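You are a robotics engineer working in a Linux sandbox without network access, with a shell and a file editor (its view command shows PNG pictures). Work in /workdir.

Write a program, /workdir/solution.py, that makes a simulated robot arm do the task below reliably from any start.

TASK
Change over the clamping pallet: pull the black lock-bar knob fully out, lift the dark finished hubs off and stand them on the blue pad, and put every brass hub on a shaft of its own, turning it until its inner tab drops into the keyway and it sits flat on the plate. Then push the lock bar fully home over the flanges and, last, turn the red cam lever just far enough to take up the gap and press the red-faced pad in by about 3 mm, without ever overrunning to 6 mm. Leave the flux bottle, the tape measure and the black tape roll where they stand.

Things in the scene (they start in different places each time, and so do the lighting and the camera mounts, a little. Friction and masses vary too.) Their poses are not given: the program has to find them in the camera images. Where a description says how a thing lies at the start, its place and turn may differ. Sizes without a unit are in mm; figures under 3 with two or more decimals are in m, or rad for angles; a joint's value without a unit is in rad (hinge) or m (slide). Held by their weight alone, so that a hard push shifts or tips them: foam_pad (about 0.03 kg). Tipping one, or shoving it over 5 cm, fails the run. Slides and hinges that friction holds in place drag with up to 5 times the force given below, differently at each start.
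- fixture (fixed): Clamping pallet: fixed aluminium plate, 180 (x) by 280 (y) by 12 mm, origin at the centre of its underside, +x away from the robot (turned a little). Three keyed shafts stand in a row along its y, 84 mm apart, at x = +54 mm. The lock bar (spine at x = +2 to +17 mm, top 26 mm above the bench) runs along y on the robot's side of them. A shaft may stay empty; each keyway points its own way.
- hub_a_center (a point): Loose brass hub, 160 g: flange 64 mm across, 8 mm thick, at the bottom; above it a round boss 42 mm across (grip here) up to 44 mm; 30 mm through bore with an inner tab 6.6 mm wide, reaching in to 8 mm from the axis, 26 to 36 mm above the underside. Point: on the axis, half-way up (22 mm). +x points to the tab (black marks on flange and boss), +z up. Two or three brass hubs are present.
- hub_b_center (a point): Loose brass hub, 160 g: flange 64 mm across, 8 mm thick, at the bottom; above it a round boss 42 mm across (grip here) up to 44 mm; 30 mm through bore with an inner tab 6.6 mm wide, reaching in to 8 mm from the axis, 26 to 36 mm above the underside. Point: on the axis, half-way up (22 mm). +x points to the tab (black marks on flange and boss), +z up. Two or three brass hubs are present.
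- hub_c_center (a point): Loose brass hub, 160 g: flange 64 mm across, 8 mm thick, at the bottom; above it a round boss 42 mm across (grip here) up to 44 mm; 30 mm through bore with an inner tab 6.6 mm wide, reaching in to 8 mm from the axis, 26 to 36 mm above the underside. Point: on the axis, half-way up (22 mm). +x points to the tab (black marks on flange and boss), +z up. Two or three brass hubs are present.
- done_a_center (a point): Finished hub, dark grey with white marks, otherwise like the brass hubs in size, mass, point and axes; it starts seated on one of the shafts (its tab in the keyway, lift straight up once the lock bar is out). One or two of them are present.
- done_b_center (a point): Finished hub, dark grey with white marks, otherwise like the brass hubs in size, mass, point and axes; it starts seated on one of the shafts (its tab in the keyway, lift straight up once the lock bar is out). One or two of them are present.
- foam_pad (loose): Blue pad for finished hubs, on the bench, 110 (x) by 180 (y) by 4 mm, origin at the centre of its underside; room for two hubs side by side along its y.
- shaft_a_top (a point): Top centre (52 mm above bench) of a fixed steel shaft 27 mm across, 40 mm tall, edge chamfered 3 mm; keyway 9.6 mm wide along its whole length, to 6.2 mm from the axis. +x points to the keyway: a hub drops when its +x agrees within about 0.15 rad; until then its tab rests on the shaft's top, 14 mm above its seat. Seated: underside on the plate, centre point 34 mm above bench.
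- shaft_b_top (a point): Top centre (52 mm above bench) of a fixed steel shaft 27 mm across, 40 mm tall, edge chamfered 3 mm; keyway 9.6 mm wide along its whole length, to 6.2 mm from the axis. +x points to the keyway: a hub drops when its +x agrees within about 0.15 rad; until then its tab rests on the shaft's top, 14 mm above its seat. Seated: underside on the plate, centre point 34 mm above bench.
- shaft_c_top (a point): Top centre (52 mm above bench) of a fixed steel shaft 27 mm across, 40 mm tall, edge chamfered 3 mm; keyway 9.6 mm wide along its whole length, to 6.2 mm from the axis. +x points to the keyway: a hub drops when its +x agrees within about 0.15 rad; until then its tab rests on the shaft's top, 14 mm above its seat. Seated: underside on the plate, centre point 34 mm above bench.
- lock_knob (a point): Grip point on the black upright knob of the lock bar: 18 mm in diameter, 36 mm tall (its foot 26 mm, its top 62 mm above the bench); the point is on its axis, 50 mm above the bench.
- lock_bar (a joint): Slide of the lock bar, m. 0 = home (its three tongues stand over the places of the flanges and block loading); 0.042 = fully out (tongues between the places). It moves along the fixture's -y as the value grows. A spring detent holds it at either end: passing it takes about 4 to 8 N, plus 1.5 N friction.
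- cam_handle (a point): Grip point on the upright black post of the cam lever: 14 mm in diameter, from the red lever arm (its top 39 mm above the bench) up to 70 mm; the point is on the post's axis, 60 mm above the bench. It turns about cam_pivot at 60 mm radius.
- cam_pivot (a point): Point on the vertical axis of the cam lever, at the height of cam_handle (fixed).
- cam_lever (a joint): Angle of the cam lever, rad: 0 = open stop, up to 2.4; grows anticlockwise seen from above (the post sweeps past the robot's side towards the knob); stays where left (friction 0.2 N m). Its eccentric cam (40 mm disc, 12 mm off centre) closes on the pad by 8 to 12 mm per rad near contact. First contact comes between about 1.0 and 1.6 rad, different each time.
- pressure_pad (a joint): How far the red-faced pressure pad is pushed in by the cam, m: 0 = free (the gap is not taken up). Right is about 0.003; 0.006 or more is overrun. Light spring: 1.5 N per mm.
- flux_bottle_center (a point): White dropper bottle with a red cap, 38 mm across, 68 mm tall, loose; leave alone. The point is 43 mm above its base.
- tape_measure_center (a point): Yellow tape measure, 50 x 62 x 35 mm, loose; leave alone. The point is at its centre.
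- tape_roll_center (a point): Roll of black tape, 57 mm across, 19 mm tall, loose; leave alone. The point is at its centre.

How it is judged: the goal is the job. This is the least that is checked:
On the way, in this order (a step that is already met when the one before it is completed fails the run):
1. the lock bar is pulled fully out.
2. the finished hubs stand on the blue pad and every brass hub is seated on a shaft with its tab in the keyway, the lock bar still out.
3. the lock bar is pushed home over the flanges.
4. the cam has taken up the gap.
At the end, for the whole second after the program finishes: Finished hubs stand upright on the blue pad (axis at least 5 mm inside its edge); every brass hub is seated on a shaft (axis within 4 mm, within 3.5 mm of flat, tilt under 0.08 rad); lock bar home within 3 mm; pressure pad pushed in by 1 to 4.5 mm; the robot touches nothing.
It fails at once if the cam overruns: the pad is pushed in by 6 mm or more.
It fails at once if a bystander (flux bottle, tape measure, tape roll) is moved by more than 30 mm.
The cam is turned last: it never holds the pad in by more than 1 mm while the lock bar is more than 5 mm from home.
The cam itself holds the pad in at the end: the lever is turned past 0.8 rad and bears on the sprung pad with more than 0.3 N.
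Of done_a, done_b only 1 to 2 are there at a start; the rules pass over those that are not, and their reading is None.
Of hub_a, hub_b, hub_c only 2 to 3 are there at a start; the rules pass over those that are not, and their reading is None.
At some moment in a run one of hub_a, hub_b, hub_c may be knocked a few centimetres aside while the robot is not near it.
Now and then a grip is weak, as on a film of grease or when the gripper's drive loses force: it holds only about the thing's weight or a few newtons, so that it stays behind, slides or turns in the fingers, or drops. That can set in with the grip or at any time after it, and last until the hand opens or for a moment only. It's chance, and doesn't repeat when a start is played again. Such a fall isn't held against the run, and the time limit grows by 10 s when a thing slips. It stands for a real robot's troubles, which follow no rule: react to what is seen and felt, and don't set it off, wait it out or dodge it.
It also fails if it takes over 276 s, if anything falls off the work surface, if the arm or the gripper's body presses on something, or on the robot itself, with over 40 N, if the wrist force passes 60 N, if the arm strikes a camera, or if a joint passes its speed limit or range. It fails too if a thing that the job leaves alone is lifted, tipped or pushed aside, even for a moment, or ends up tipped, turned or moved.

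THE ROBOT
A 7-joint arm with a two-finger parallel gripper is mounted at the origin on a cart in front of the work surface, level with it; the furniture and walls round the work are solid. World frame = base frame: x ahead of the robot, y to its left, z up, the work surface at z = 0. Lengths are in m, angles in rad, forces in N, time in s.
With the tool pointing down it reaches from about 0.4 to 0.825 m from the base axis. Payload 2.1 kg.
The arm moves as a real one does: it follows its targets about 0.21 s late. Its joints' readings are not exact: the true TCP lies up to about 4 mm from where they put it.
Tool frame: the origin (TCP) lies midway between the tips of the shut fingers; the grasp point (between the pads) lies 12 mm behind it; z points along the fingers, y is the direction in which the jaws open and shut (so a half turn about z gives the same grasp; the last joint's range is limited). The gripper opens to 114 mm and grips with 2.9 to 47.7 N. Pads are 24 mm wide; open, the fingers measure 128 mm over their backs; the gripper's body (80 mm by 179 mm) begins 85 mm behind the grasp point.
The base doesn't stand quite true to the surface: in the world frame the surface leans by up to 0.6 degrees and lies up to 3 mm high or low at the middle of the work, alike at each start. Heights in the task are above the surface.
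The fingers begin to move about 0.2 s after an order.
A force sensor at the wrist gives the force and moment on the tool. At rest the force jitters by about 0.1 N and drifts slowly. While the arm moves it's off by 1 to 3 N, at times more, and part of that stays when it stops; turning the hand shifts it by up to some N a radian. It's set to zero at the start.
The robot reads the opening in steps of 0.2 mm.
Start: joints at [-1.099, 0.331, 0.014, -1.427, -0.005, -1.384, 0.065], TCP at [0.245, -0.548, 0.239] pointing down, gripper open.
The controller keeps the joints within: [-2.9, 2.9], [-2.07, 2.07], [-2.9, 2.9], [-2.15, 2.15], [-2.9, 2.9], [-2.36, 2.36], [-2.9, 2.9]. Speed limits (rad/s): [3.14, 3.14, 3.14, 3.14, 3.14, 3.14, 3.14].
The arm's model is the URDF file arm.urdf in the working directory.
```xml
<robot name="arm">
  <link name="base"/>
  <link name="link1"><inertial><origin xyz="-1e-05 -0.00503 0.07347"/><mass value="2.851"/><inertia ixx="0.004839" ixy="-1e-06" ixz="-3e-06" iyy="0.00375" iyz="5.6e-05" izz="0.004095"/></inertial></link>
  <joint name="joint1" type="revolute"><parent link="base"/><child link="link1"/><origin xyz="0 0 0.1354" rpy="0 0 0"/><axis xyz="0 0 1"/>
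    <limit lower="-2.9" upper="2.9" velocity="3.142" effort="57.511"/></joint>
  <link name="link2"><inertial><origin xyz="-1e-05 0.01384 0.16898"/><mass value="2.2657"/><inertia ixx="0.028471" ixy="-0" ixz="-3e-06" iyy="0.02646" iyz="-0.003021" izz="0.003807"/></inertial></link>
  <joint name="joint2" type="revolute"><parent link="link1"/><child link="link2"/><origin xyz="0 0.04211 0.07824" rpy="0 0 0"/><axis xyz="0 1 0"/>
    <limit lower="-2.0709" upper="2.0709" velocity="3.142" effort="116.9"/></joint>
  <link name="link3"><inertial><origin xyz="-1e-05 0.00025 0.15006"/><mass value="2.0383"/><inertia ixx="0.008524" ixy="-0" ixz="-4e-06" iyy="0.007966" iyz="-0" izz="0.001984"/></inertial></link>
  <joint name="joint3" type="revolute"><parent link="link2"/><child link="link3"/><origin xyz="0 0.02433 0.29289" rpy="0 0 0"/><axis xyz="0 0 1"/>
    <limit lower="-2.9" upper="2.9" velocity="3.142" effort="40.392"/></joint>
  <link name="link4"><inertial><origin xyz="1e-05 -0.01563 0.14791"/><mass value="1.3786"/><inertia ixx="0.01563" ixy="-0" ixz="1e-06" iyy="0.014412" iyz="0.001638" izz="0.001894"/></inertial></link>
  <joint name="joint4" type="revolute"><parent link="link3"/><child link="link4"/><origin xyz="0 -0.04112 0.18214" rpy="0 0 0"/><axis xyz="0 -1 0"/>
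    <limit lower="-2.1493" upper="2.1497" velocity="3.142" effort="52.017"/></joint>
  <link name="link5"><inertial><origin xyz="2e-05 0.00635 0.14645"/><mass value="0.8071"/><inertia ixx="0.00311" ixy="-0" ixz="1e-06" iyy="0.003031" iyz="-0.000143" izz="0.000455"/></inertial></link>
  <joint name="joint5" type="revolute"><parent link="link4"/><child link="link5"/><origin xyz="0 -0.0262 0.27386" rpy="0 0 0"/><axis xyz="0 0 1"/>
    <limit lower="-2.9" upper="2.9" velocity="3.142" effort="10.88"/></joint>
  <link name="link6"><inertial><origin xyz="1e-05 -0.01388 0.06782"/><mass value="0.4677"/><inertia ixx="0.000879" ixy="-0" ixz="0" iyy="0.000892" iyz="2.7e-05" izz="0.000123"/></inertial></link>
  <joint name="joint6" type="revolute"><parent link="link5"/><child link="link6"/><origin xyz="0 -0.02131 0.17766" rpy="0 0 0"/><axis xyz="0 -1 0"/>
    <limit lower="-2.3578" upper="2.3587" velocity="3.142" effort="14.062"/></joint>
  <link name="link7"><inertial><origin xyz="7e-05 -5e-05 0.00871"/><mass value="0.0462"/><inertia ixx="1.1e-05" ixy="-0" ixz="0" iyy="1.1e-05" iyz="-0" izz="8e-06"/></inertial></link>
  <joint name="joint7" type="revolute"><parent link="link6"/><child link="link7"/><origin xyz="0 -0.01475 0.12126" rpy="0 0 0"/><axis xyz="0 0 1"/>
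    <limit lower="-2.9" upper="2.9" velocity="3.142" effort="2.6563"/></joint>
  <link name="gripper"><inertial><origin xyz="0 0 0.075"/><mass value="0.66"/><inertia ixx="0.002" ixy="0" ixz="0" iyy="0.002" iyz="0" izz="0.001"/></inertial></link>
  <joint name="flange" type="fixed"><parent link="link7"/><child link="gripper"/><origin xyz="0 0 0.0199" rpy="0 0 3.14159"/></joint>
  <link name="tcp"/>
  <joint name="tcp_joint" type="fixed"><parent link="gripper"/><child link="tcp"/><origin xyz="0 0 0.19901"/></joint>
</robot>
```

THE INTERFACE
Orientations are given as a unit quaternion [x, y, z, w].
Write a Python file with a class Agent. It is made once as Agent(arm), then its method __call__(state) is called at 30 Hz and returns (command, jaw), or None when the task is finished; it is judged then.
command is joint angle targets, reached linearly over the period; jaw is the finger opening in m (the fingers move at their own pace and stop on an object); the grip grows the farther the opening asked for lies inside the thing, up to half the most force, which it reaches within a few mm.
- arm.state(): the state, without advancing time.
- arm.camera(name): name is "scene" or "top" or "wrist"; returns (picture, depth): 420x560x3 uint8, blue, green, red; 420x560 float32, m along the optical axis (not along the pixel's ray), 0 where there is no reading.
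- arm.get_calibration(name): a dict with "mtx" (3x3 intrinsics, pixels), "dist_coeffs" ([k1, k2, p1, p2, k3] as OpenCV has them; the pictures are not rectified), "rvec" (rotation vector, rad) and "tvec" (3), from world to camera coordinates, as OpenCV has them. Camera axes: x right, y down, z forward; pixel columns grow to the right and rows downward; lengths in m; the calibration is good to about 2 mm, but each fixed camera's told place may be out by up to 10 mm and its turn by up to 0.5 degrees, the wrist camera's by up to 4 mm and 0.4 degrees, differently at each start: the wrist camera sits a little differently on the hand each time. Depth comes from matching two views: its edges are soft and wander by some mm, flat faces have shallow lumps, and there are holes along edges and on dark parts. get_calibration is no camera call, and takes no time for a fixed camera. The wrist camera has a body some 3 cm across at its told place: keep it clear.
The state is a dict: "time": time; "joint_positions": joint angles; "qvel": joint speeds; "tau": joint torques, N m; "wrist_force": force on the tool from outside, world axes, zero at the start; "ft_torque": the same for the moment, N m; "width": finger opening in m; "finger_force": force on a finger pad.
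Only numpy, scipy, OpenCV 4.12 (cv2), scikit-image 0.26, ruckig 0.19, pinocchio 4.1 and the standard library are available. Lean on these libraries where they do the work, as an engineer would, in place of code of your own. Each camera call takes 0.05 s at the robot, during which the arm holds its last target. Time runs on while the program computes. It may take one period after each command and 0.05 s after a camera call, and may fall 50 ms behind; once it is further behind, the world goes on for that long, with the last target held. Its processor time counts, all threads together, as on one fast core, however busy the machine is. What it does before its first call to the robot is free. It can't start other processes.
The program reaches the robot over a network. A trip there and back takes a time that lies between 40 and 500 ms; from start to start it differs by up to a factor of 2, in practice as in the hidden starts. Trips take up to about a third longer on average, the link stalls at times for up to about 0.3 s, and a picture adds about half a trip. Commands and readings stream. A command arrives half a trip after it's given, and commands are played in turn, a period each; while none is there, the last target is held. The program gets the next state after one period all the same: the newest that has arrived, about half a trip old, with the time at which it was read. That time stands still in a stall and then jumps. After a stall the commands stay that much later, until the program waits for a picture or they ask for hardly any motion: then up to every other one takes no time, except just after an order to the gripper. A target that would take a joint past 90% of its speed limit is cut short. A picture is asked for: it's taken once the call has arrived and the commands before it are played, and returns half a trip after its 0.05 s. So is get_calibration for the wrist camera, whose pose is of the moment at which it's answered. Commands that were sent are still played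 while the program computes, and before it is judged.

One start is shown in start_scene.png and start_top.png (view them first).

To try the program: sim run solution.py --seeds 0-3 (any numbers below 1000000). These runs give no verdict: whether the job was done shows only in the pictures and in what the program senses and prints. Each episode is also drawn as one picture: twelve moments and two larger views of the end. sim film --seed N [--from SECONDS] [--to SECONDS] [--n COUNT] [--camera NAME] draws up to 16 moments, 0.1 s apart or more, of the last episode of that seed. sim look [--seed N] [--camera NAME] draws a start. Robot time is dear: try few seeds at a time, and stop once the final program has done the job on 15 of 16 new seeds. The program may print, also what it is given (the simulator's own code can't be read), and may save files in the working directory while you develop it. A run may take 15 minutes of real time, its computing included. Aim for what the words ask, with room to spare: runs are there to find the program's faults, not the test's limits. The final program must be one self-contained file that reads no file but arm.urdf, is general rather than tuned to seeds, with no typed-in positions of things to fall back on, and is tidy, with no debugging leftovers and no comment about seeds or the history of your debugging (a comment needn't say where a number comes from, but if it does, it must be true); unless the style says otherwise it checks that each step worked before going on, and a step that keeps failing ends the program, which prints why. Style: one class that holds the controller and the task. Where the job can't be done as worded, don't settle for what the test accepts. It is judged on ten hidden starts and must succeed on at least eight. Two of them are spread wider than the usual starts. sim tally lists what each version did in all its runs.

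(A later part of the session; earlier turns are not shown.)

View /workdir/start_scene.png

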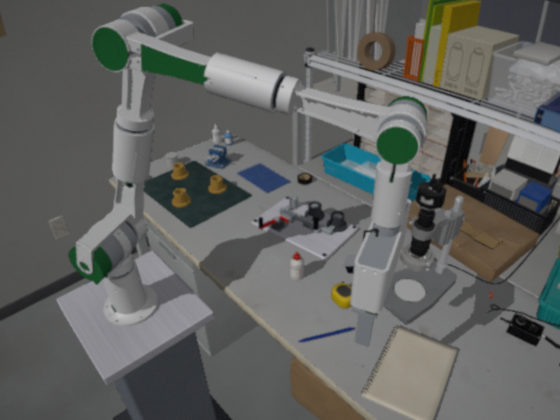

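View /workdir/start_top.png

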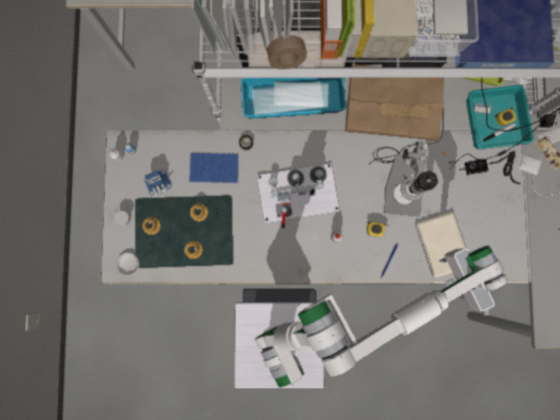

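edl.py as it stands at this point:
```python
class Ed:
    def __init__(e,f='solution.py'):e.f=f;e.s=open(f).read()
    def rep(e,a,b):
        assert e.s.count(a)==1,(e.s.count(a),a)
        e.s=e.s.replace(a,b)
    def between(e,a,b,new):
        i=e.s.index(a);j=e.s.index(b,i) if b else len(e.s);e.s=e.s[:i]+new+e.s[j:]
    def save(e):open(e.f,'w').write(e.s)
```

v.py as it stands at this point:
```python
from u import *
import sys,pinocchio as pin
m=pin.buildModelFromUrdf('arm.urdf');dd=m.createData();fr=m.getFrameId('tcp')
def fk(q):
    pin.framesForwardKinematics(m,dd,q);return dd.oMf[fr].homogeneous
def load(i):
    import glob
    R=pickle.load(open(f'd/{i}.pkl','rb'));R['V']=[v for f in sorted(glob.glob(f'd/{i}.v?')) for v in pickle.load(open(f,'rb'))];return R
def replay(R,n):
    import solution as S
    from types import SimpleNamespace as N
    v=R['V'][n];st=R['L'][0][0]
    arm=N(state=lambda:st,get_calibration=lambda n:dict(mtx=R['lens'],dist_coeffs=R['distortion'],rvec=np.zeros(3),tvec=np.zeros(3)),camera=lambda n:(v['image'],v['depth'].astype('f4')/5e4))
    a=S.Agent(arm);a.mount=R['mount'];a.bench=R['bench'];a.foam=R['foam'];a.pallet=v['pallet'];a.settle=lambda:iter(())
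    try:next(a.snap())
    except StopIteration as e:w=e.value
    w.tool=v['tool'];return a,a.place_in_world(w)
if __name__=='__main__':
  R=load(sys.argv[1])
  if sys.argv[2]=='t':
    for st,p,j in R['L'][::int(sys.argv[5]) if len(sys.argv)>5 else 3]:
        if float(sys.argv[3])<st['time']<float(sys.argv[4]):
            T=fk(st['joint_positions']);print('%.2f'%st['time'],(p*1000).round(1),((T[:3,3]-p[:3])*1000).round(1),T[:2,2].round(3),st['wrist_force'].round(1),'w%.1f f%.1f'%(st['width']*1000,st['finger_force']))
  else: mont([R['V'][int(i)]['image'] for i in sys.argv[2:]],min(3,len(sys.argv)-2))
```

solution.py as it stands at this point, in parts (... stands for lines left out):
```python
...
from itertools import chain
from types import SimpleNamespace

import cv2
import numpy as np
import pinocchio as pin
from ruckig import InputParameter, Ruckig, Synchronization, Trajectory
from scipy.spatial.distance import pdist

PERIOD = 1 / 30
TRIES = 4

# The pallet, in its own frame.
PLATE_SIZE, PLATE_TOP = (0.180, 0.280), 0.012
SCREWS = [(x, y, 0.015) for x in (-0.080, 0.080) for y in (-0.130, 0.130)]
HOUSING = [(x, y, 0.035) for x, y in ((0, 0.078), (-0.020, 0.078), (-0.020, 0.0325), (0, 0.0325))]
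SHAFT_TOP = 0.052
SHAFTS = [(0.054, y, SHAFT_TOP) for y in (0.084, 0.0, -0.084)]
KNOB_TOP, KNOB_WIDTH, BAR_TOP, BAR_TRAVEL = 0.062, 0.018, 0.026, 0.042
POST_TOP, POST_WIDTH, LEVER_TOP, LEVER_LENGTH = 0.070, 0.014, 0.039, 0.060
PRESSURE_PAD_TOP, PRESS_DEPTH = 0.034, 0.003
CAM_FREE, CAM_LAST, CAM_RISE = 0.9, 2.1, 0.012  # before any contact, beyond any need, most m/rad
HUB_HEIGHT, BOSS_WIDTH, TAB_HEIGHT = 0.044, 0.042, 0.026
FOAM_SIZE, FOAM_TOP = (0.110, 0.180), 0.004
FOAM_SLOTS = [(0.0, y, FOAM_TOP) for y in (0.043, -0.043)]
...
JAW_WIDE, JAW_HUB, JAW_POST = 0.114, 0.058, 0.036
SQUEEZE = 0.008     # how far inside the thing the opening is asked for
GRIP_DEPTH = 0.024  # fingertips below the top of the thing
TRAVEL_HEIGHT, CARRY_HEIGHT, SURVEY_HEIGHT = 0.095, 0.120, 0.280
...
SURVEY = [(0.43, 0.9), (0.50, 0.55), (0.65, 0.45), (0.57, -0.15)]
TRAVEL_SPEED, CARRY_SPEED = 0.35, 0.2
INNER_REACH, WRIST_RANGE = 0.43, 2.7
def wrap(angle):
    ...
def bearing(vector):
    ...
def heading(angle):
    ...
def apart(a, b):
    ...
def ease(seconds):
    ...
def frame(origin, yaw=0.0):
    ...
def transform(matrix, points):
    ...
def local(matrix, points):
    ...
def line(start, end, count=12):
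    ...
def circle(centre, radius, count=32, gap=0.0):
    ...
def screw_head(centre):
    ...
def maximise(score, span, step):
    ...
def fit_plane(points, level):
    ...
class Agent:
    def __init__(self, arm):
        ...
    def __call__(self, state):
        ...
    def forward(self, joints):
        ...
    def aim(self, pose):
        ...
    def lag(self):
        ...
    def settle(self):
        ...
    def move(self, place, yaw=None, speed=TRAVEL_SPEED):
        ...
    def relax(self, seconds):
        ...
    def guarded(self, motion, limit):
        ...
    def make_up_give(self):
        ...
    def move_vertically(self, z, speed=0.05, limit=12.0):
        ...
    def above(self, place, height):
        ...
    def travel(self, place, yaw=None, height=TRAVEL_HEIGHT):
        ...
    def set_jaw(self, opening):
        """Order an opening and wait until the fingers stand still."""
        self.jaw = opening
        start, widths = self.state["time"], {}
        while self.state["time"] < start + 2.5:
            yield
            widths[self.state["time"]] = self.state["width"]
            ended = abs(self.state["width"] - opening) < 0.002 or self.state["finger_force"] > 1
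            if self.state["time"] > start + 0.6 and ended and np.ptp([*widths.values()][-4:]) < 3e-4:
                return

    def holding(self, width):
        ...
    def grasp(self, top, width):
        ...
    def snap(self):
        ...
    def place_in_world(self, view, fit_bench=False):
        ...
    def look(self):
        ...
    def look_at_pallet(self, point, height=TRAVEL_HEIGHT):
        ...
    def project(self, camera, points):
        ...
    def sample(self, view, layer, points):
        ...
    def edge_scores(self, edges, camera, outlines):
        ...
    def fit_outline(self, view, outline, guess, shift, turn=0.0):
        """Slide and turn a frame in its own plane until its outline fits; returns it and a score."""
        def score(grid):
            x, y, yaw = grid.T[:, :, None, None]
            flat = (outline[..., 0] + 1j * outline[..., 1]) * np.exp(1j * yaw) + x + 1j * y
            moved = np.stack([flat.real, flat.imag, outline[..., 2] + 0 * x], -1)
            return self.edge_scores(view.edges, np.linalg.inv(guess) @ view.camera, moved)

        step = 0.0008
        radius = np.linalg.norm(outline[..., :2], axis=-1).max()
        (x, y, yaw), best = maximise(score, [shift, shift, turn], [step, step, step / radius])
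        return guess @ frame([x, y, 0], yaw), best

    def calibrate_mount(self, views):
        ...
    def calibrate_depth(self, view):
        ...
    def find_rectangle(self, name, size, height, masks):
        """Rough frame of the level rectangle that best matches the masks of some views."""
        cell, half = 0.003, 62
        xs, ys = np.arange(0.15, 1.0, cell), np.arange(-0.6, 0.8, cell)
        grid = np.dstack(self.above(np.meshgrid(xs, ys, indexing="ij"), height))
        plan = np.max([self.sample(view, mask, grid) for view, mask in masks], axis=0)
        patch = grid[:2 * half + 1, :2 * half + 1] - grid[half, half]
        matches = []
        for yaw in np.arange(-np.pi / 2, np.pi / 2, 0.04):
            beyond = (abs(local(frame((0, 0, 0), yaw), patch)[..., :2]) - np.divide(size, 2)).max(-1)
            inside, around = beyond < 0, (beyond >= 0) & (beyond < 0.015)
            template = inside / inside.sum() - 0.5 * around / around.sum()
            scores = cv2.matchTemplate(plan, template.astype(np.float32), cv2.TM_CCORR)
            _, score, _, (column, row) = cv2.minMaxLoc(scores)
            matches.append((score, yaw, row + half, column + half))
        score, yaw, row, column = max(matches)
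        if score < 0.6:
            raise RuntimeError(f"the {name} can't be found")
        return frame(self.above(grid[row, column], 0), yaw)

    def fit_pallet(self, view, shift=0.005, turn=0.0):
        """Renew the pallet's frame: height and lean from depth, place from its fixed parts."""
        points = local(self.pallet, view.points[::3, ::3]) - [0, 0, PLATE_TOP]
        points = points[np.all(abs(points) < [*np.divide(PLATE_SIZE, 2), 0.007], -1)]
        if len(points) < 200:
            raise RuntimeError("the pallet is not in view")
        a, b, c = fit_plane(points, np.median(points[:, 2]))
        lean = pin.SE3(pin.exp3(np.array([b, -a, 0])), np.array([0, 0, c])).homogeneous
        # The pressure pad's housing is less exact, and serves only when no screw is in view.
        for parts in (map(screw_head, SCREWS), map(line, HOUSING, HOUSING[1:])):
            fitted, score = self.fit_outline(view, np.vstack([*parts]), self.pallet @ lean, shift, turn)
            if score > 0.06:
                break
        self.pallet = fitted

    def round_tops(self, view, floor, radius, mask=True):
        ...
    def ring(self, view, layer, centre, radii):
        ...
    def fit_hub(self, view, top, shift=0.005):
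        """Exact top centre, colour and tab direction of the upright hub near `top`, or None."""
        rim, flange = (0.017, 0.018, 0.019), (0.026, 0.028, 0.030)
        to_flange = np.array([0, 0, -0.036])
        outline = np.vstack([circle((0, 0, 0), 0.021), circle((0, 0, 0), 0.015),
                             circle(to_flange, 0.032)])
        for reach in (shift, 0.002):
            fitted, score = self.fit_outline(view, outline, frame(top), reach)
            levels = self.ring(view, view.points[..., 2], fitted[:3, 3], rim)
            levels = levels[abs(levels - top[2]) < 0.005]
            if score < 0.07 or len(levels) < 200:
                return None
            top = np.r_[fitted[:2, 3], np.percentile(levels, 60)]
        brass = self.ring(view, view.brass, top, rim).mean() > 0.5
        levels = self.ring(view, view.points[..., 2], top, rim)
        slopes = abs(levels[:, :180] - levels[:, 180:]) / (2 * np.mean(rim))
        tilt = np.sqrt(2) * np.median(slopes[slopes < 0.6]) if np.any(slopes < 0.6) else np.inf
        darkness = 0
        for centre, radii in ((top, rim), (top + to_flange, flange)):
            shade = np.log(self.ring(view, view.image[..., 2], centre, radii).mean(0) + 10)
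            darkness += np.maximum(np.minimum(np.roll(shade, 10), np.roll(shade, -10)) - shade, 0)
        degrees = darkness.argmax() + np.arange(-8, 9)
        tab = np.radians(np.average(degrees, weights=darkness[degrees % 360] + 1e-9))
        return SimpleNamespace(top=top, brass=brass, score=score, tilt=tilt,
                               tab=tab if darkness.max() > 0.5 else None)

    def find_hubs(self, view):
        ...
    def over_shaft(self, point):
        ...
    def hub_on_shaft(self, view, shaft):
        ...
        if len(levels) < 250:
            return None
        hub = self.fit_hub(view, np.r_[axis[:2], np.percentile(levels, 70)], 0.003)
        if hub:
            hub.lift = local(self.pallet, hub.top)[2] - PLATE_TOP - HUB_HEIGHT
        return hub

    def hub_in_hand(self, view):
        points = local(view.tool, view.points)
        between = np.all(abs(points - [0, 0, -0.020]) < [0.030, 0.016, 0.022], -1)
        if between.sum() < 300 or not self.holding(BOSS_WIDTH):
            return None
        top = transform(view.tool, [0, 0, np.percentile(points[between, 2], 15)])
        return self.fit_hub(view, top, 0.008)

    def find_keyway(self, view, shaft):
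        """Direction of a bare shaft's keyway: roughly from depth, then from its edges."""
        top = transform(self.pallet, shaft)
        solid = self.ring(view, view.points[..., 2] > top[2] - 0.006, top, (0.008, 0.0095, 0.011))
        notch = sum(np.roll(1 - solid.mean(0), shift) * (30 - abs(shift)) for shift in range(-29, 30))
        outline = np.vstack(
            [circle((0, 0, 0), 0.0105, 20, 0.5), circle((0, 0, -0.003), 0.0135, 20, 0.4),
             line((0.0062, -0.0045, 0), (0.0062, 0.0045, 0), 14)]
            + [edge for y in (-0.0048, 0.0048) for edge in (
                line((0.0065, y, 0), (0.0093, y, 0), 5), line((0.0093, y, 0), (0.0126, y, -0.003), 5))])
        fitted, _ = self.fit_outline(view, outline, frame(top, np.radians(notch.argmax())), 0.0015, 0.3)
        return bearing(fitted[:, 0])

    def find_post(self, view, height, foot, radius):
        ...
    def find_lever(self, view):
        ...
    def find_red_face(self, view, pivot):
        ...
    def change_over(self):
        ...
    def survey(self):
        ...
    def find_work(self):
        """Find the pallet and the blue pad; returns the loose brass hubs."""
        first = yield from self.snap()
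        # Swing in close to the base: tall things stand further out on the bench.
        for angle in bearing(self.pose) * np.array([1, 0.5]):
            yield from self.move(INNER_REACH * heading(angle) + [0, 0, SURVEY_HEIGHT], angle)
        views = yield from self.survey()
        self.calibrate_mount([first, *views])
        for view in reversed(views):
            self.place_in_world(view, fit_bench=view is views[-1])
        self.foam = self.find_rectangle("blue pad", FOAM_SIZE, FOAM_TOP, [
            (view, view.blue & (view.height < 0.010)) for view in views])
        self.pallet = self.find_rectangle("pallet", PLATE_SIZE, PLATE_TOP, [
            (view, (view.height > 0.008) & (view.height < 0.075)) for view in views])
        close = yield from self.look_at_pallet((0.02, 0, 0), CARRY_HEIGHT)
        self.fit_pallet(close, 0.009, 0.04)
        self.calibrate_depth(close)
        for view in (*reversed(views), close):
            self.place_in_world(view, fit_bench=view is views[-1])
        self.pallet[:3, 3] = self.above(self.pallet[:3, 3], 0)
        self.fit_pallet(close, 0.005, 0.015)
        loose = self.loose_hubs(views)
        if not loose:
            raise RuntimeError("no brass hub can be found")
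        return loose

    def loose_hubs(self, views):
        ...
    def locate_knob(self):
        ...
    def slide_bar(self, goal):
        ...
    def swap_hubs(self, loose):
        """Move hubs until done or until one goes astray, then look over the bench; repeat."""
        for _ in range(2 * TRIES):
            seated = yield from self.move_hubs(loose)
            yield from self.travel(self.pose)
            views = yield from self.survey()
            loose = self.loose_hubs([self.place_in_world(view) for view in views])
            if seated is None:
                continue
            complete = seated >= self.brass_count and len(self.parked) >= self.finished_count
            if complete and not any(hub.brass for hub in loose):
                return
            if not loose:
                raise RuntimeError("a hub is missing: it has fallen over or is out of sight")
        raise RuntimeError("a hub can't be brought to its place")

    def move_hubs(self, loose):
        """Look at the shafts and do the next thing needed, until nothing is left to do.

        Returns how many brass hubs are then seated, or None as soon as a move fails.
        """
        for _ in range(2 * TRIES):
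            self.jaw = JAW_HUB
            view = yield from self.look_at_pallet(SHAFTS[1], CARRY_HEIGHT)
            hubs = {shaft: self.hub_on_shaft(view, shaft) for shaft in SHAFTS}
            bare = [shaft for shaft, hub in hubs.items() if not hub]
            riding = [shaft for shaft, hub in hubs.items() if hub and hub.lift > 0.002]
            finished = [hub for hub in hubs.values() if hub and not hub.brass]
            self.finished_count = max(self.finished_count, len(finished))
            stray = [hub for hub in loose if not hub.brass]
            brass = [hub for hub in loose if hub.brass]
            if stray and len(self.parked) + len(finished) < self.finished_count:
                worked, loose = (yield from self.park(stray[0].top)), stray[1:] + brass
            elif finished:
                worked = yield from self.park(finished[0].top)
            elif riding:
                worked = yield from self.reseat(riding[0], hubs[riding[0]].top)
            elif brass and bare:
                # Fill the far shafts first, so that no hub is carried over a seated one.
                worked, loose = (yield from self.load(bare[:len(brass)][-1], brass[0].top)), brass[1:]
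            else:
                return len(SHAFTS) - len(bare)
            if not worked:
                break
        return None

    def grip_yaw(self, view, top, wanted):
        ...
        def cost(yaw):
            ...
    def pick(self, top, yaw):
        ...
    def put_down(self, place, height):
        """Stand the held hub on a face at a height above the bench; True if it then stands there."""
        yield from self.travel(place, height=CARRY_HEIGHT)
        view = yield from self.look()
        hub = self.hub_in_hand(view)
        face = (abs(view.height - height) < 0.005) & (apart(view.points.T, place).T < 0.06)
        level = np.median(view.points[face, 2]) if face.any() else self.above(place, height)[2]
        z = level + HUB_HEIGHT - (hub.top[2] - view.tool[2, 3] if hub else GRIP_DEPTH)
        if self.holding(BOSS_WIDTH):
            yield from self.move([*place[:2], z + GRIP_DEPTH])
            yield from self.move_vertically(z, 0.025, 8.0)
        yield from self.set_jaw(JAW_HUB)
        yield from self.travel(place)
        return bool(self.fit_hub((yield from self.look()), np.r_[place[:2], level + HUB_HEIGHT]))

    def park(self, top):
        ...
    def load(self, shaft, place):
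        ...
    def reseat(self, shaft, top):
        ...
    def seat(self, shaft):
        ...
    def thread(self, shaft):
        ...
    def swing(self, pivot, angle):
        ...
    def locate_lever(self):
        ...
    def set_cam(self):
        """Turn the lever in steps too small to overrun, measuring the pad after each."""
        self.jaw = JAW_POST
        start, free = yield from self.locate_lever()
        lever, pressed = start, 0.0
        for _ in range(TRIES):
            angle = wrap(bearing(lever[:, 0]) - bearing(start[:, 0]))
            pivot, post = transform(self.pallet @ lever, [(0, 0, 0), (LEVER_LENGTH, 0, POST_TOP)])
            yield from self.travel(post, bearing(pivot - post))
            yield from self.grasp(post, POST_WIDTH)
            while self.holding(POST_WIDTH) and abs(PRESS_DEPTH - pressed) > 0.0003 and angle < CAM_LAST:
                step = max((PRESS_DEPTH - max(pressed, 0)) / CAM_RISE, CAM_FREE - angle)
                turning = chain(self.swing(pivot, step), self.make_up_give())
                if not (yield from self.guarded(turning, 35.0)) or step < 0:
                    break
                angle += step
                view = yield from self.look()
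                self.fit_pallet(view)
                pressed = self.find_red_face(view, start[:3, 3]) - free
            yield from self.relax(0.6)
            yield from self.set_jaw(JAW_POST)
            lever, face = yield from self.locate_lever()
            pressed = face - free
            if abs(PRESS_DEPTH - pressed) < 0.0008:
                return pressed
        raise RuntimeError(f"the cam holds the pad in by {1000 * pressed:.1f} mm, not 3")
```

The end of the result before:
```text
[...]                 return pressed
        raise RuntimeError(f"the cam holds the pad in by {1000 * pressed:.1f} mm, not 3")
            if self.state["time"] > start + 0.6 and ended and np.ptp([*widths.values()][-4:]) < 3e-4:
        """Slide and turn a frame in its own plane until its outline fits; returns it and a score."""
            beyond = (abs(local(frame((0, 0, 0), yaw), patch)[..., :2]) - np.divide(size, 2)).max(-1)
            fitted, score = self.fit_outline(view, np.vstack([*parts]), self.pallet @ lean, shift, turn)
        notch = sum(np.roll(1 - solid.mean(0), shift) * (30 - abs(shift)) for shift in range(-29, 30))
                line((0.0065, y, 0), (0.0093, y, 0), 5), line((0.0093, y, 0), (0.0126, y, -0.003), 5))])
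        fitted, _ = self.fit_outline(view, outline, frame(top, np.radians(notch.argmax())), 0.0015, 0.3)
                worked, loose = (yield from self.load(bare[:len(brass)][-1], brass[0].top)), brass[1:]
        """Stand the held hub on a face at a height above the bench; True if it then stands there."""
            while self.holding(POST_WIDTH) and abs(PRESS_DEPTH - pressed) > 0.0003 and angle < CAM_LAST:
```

```bash
cd /workdir; python3 - <<'E'
from edl import Ed
e=Ed()
e.rep("""            if self.state["time"] > start + 0.6 and ended and np.ptp([*widths.values()][-4:]) < 3e-4:""","""            still = np.ptp([*widths.values()][-4:]) < 0.0003
            if self.state["time"] > start + 0.6 and ended and still:""")
e.rep("Slide and turn a frame in its own plane until its outline fits; returns it and a score.","Slide and turn a frame in its plane until its outline fits; returns it and a score.")
e.rep("""            beyond = (abs(local(frame((0, 0, 0), yaw), patch)[..., :2]) - np.divide(size, 2)).max(-1)""","""            offsets = abs(local(frame((0, 0, 0), yaw), patch)[..., :2])
            beyond = (offsets - np.divide(size, 2)).max(-1)""")
e.rep("        lean = pin.SE3(pin.exp3(np.array([b, -a, 0])), np.array([0, 0, c])).homogeneous\n","        lean = pin.SE3(pin.exp3(np.array([b, -a, 0])), np.array([0, 0, c]))\n        guess = self.pallet @ lean.homogeneous\n")
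e.rep("np.vstack([*parts]), self.pallet @ lean, shift","np.vstack([*parts]), guess, shift")
e.between("        notch = sum(","        return bearing(fitted[:, 0])","""        notch = np.radians(gaussian_filter1d(solid.mean(0), 12, mode="wrap").argmin())
        parts = [circle((0, 0, 0), 0.0105, 20, 0.5), circle((0, 0, -0.003), 0.0135, 20, 0.4),
                 line((0.0062, -0.0045, 0), (0.0062, 0.0045, 0), 14)]
        for y in (-0.0048, 0.0048):
            parts += [line((0.0065, y, 0), (0.0093, y, 0), 5),
                      line((0.0093, y, 0), (0.0126, y, -0.003), 5)]
        fitted, _ = self.fit_outline(view, np.vstack(parts), frame(top, notch), 0.0015, 0.3)
""")
e.rep("from scipy.spatial","from scipy.ndimage import gaussian_filter1d\nfrom scipy.spatial")
e.rep("""                worked, loose = (yield from self.park(stray[0].top)), stray[1:] + brass""","""                worked = yield from self.park(stray.pop(0).top)""")
e.rep("""                worked, loose = (yield from self.load(bare[:len(brass)][-1], brass[0].top)), brass[1:]""","""                shaft = bare[:len(brass)][-1]
                worked = yield from self.load(shaft, brass.pop(0).top)""")
e.rep("""            stray = [hub for hub in loose if not hub.brass]
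            brass = [hub for hub in loose if hub.brass]
""","")
e.rep('''as soon as a move fails.
        """
''','''as soon as a move fails.
        """
        stray = [hub for hub in loose if not hub.brass]
        brass = [hub for hub in loose if hub.brass]
''')
e.rep("Stand the held hub on a face at a height above the bench; True if it then stands there.","Stand the held hub on a face at a height above the bench; True if it is seen there.")
e.rep("""            while self.holding(POST_WIDTH) and abs(PRESS_DEPTH - pressed) > 0.0003 and angle < CAM_LAST:""","""            while (self.holding(POST_WIDTH) and angle < CAM_LAST
                   and abs(PRESS_DEPTH - pressed) > 0.0003):""")
e.rep("Exact top centre, colour and tab direction of the upright hub near `top`, or None.","Exact top centre, colour, tilt and tab direction of the hub near `top`, or None.")
e.rep("        darkness = 0\n","        darkness = 0  # peaks at the black marks on boss and flange\n")
e.rep("""        if not loose:
            raise RuntimeError("no brass""","""        if not self.brass_count:
            raise RuntimeError("no brass""")
e.rep("    def hub_in_hand(self, view):\n",'    def hub_in_hand(self, view):\n        """The hub between the fingers, or None if it is gone."""\n')
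e.save()
E
awk 'length>100' solution.py; sed -n 1,50p solution.py; mv d/[0-9]* old/; cat solution.py hooks.py > dev.py; time sim run dev.py --seeds 100-103
cat > sum.py <<'E'
from v import *
import re
O=[]
for i in sys.argv[1:]:
    R=load(i);T=open(f'd/{i}.txt').read();L=T.split('\n')
    print('==',i,'knob',re.findall(r'locate_knob\(\) -> \[ *\S+ +(\S+)',T),'face',re.findall(r'red_face.* -> -0.0(\S+)',T),'lever',re.findall(r'find_lever.*@(\S+)',T),re.findall(r'calibrate_depth.*None (.*)',T))
    on={k:r for k,r in re.findall(r'hub_on_shaft\(v\d+,(\S+)\) -> (.*)',T)}
    for k,a in re.findall(r'find_keyway\(v\d+,(\S+)\) -> (\S+)',T):
        g=re.search(r'tab=([-\d.]+) lift=([-\d.]+)',on[k]);print('   key',a,g and 'tab-key %.3f lift %s'%((float(g[1])-float(a)+np.pi)%(2*np.pi)-np.pi,g[2]),end=';')
    print()
    for l in L:
        g=re.search(r'hand \[.* (\S+) *\]',l)
        if '-> False' in l or re.search(r'(pick|in_hand)\(.*-> None',l) or (g and abs(float(g[1])+24.4)>1.5):print('   ',l[:175])
    f=lambda s:np.array(s.split(),float)[:2]
    for a,b in zip(re.findall(r'grip_yaw\(v\d+,\[(.*?)\]',T),re.findall(r' load\(.*?\[(.*?)\]',T)):
        if np.linalg.norm(f(a)-f(b))>10:print('    knock',a,b)
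    print('    max insertion force',max(np.linalg.norm(np.array(x.split(),float)) for x in re.findall(r'guarded\(move.*?peak \[(.*?)\]',T)).round(1),'pallet',re.findall(r'rectangle\(pallet.*-> (F.*?@\S+)',T))
    n=int(re.findall(r'loose_hubs\(\(v(\d+)',T)[-1]);O+=[R['V'][k]['image'] for k in(n+2,n+3,-1)]
mont(O,3)
E
python3 sum.py $(ls d/*.txt | tr -dc '0-9\n')
```

View /workdir/m.png

```text
"""Change over the clamping pallet: unlock it, swap the hubs, lock it and set the cam.

Everything is found with the wrist camera. Depth gives rough places and heights; the outlines of
the parts, fitted to the edges of the colour picture, give the exact places. The task is written
as generators that yield once per control period. Lengths are in m, angles in rad.
"""
from itertools import chain
from types import SimpleNamespace

import cv2
import numpy as np
import pinocchio as pin
from ruckig import InputParameter, Ruckig, Synchronization, Trajectory
from scipy.ndimage import gaussian_filter1d
from scipy.spatial.distance import pdist

PERIOD = 1 / 30
TRIES = 4

# The pallet, in its own frame.
PLATE_SIZE, PLATE_TOP = (0.180, 0.280), 0.012
SCREWS = [(x, y, 0.015) for x in (-0.080, 0.080) for y in (-0.130, 0.130)]
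HOUSING = [(x, y, 0.035) for x, y in ((0, 0.078), (-0.020, 0.078), (-0.020, 0.0325), (0, 0.0325))]
SHAFT_TOP = 0.052
SHAFTS = [(0.054, y, SHAFT_TOP) for y in (0.084, 0.0, -0.084)]
KNOB_TOP, KNOB_WIDTH, BAR_TOP, BAR_TRAVEL = 0.062, 0.018, 0.026, 0.042
POST_TOP, POST_WIDTH, LEVER_TOP, LEVER_LENGTH = 0.070, 0.014, 0.039, 0.060
PRESSURE_PAD_TOP, PRESS_DEPTH = 0.034, 0.003
CAM_FREE, CAM_LAST, CAM_RISE = 0.9, 2.1, 0.012  # before any contact, beyond any need, most m/rad

HUB_HEIGHT, BOSS_WIDTH, TAB_HEIGHT = 0.044, 0.042, 0.026
FOAM_SIZE, FOAM_TOP = (0.110, 0.180), 0.004
FOAM_SLOTS = [(0.0, y, FOAM_TOP) for y in (0.043, -0.043)]

# The hand.
JAW_WIDE, JAW_HUB, JAW_POST = 0.114, 0.058, 0.036
SQUEEZE = 0.008     # how far inside the thing the opening is asked for
GRIP_DEPTH = 0.024  # fingertips below the top of the thing
TRAVEL_HEIGHT, CARRY_HEIGHT, SURVEY_HEIGHT = 0.095, 0.120, 0.280
# Radius and bearing of the overviews: each shows what the fingers hide in the others.
SURVEY = [(0.43, 0.9), (0.50, 0.55), (0.65, 0.45), (0.57, -0.15)]
TRAVEL_SPEED, CARRY_SPEED = 0.35, 0.2
INNER_REACH, WRIST_RANGE = 0.43, 2.7


def wrap(angle):
    return (angle + np.pi) % (2 * np.pi) - np.pi


def bearing(vector):
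seed 100: ran (145.66 s, 1.9 s of it while the program computed)
  peaks (forces smoothed over 0.04 s; joint_speed as a share of its limit): {'wrist_N': 12.86, 'joint_speed': 0.47}
  printed:
    id 52699
    Done: the pressure pad is pushed in by 2.8 mm.
seed 101: ran (140.47 s, 1.97 s of it while the program computed)
  peaks (forces smoothed over 0.04 s; joint_speed as a share of its limit): {'wrist_N': 27.22, 'joint_speed': 0.45}
  printed:
    id 63647
    Done: the pressure pad is pushed in by 2.8 mm.
seed 102: ran (134.67 s, 1.93 s of it while the program computed)
  peaks (forces smoothed over 0.04 s; joint_speed as a share of its limit): {'wrist_N': 19.62, 'joint_speed': 0.48}
  printed:
    id 57936
    Done: the pressure pad is pushed in by 2.9 mm.
seed 103: ran (182.42 s, 3.57 s of it while the program computed)
  peaks (forces smoothed over 0.04 s; joint_speed as a share of its limit): {'wrist_N': 13.3, 'joint_speed': 0.54}
  printed:
    id 38327
    Stopped: a hub can't be brought to its place.
seed 100 drawn, picture: /workdir/pics/film_16_100.png
seed 101 drawn, picture: /workdir/pics/film_16_101.png
seed 102 drawn, picture: /workdir/pics/film_16_102.png
seed 103 drawn, picture: /workdir/pics/film_16_103.png
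4 run
== 38327 knob ['-50.3', '-50.2', '-92.'] face [] lever [] ['([  76.7  -23.9 -178.5],0.9953)']
   key 2.7814 tab-key -0.014 lift -0.0004;   key -2.8592 tab-key 0.002 lift -0.0003;
    knock 338.7 258.4  40.  327.5 294.7  37.6
    max insertion force 3.5 pallet ['F[ 603.  -111.    -4.8]@0.149']
== 52699 knob ['-50.2', '-50.1', '-92.2', '-92.2', '-50.2'] face ['319', '318', '293', '290', '291'] lever ['2.858', '-2.257'] ['([  77.5  -21.7 -178. ],0.9978)']
   key 2.8359 tab-key -0.009 lift -0.0002;   key 2.8978 tab-key -0.017 lift -0.0003;
      73.4 load((0.0540,0.0840,0.0520),[421.7 236.   37.4]) -> False 
    knock 423.2 236.1  40.3 392.3 221.8  39.5
    knock 472.7 447.9  38.8 421.7 236.   37.4
    max insertion force 3.2 pallet ['F[ 525.  -144.    -3.2]@-0.251']
== 57936 knob ['-49.9', '-50.1', '-91.9', '-92.', '-49.9'] face ['319', '319', '302', '291', '291'] lever ['2.872', '-2.179'] ['([  73.3  -21.7 -182. ],1.0022)']
   key -3.0644 tab-key 0.005 lift -0.0004;   key -2.7502 tab-key -0.018 lift -0.0003;
    knock 514.8 312.7  40.  483.4 284.5  37.5
    max insertion force 4.8 pallet ['F[576.  -66.   -1.2]@-0.211']
== 63647 knob ['-49.9', '-50.', '-92.', '-92.3', '-50.1'] face ['320', '320', '316', '295', '290', '292'] lever ['2.865', '-2.052'] ['([  76.4  -22.6 -177.8],0.9975)']
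   key 2.7237 tab-key -0.016 lift -0.0004;   key 3.0252 tab-key -0.010 lift -0.0003;
      34.8 hub_in_hand(v11) -> {top=[ 660.3 -104.5   54.9] brass=False score=0.3064 tilt=0.0210 tab=3.0587} s0.31 hand [  0.3  -0.9 -13.5]
    knock 377.7 277.3  40.  417.3 294.3  38.9
    max insertion force 5.7 pallet ['F[ 588.  -180.    -2.8]@-0.211']

real	5m15.483s
user	0m0.029s
sys	0m0.011s
```

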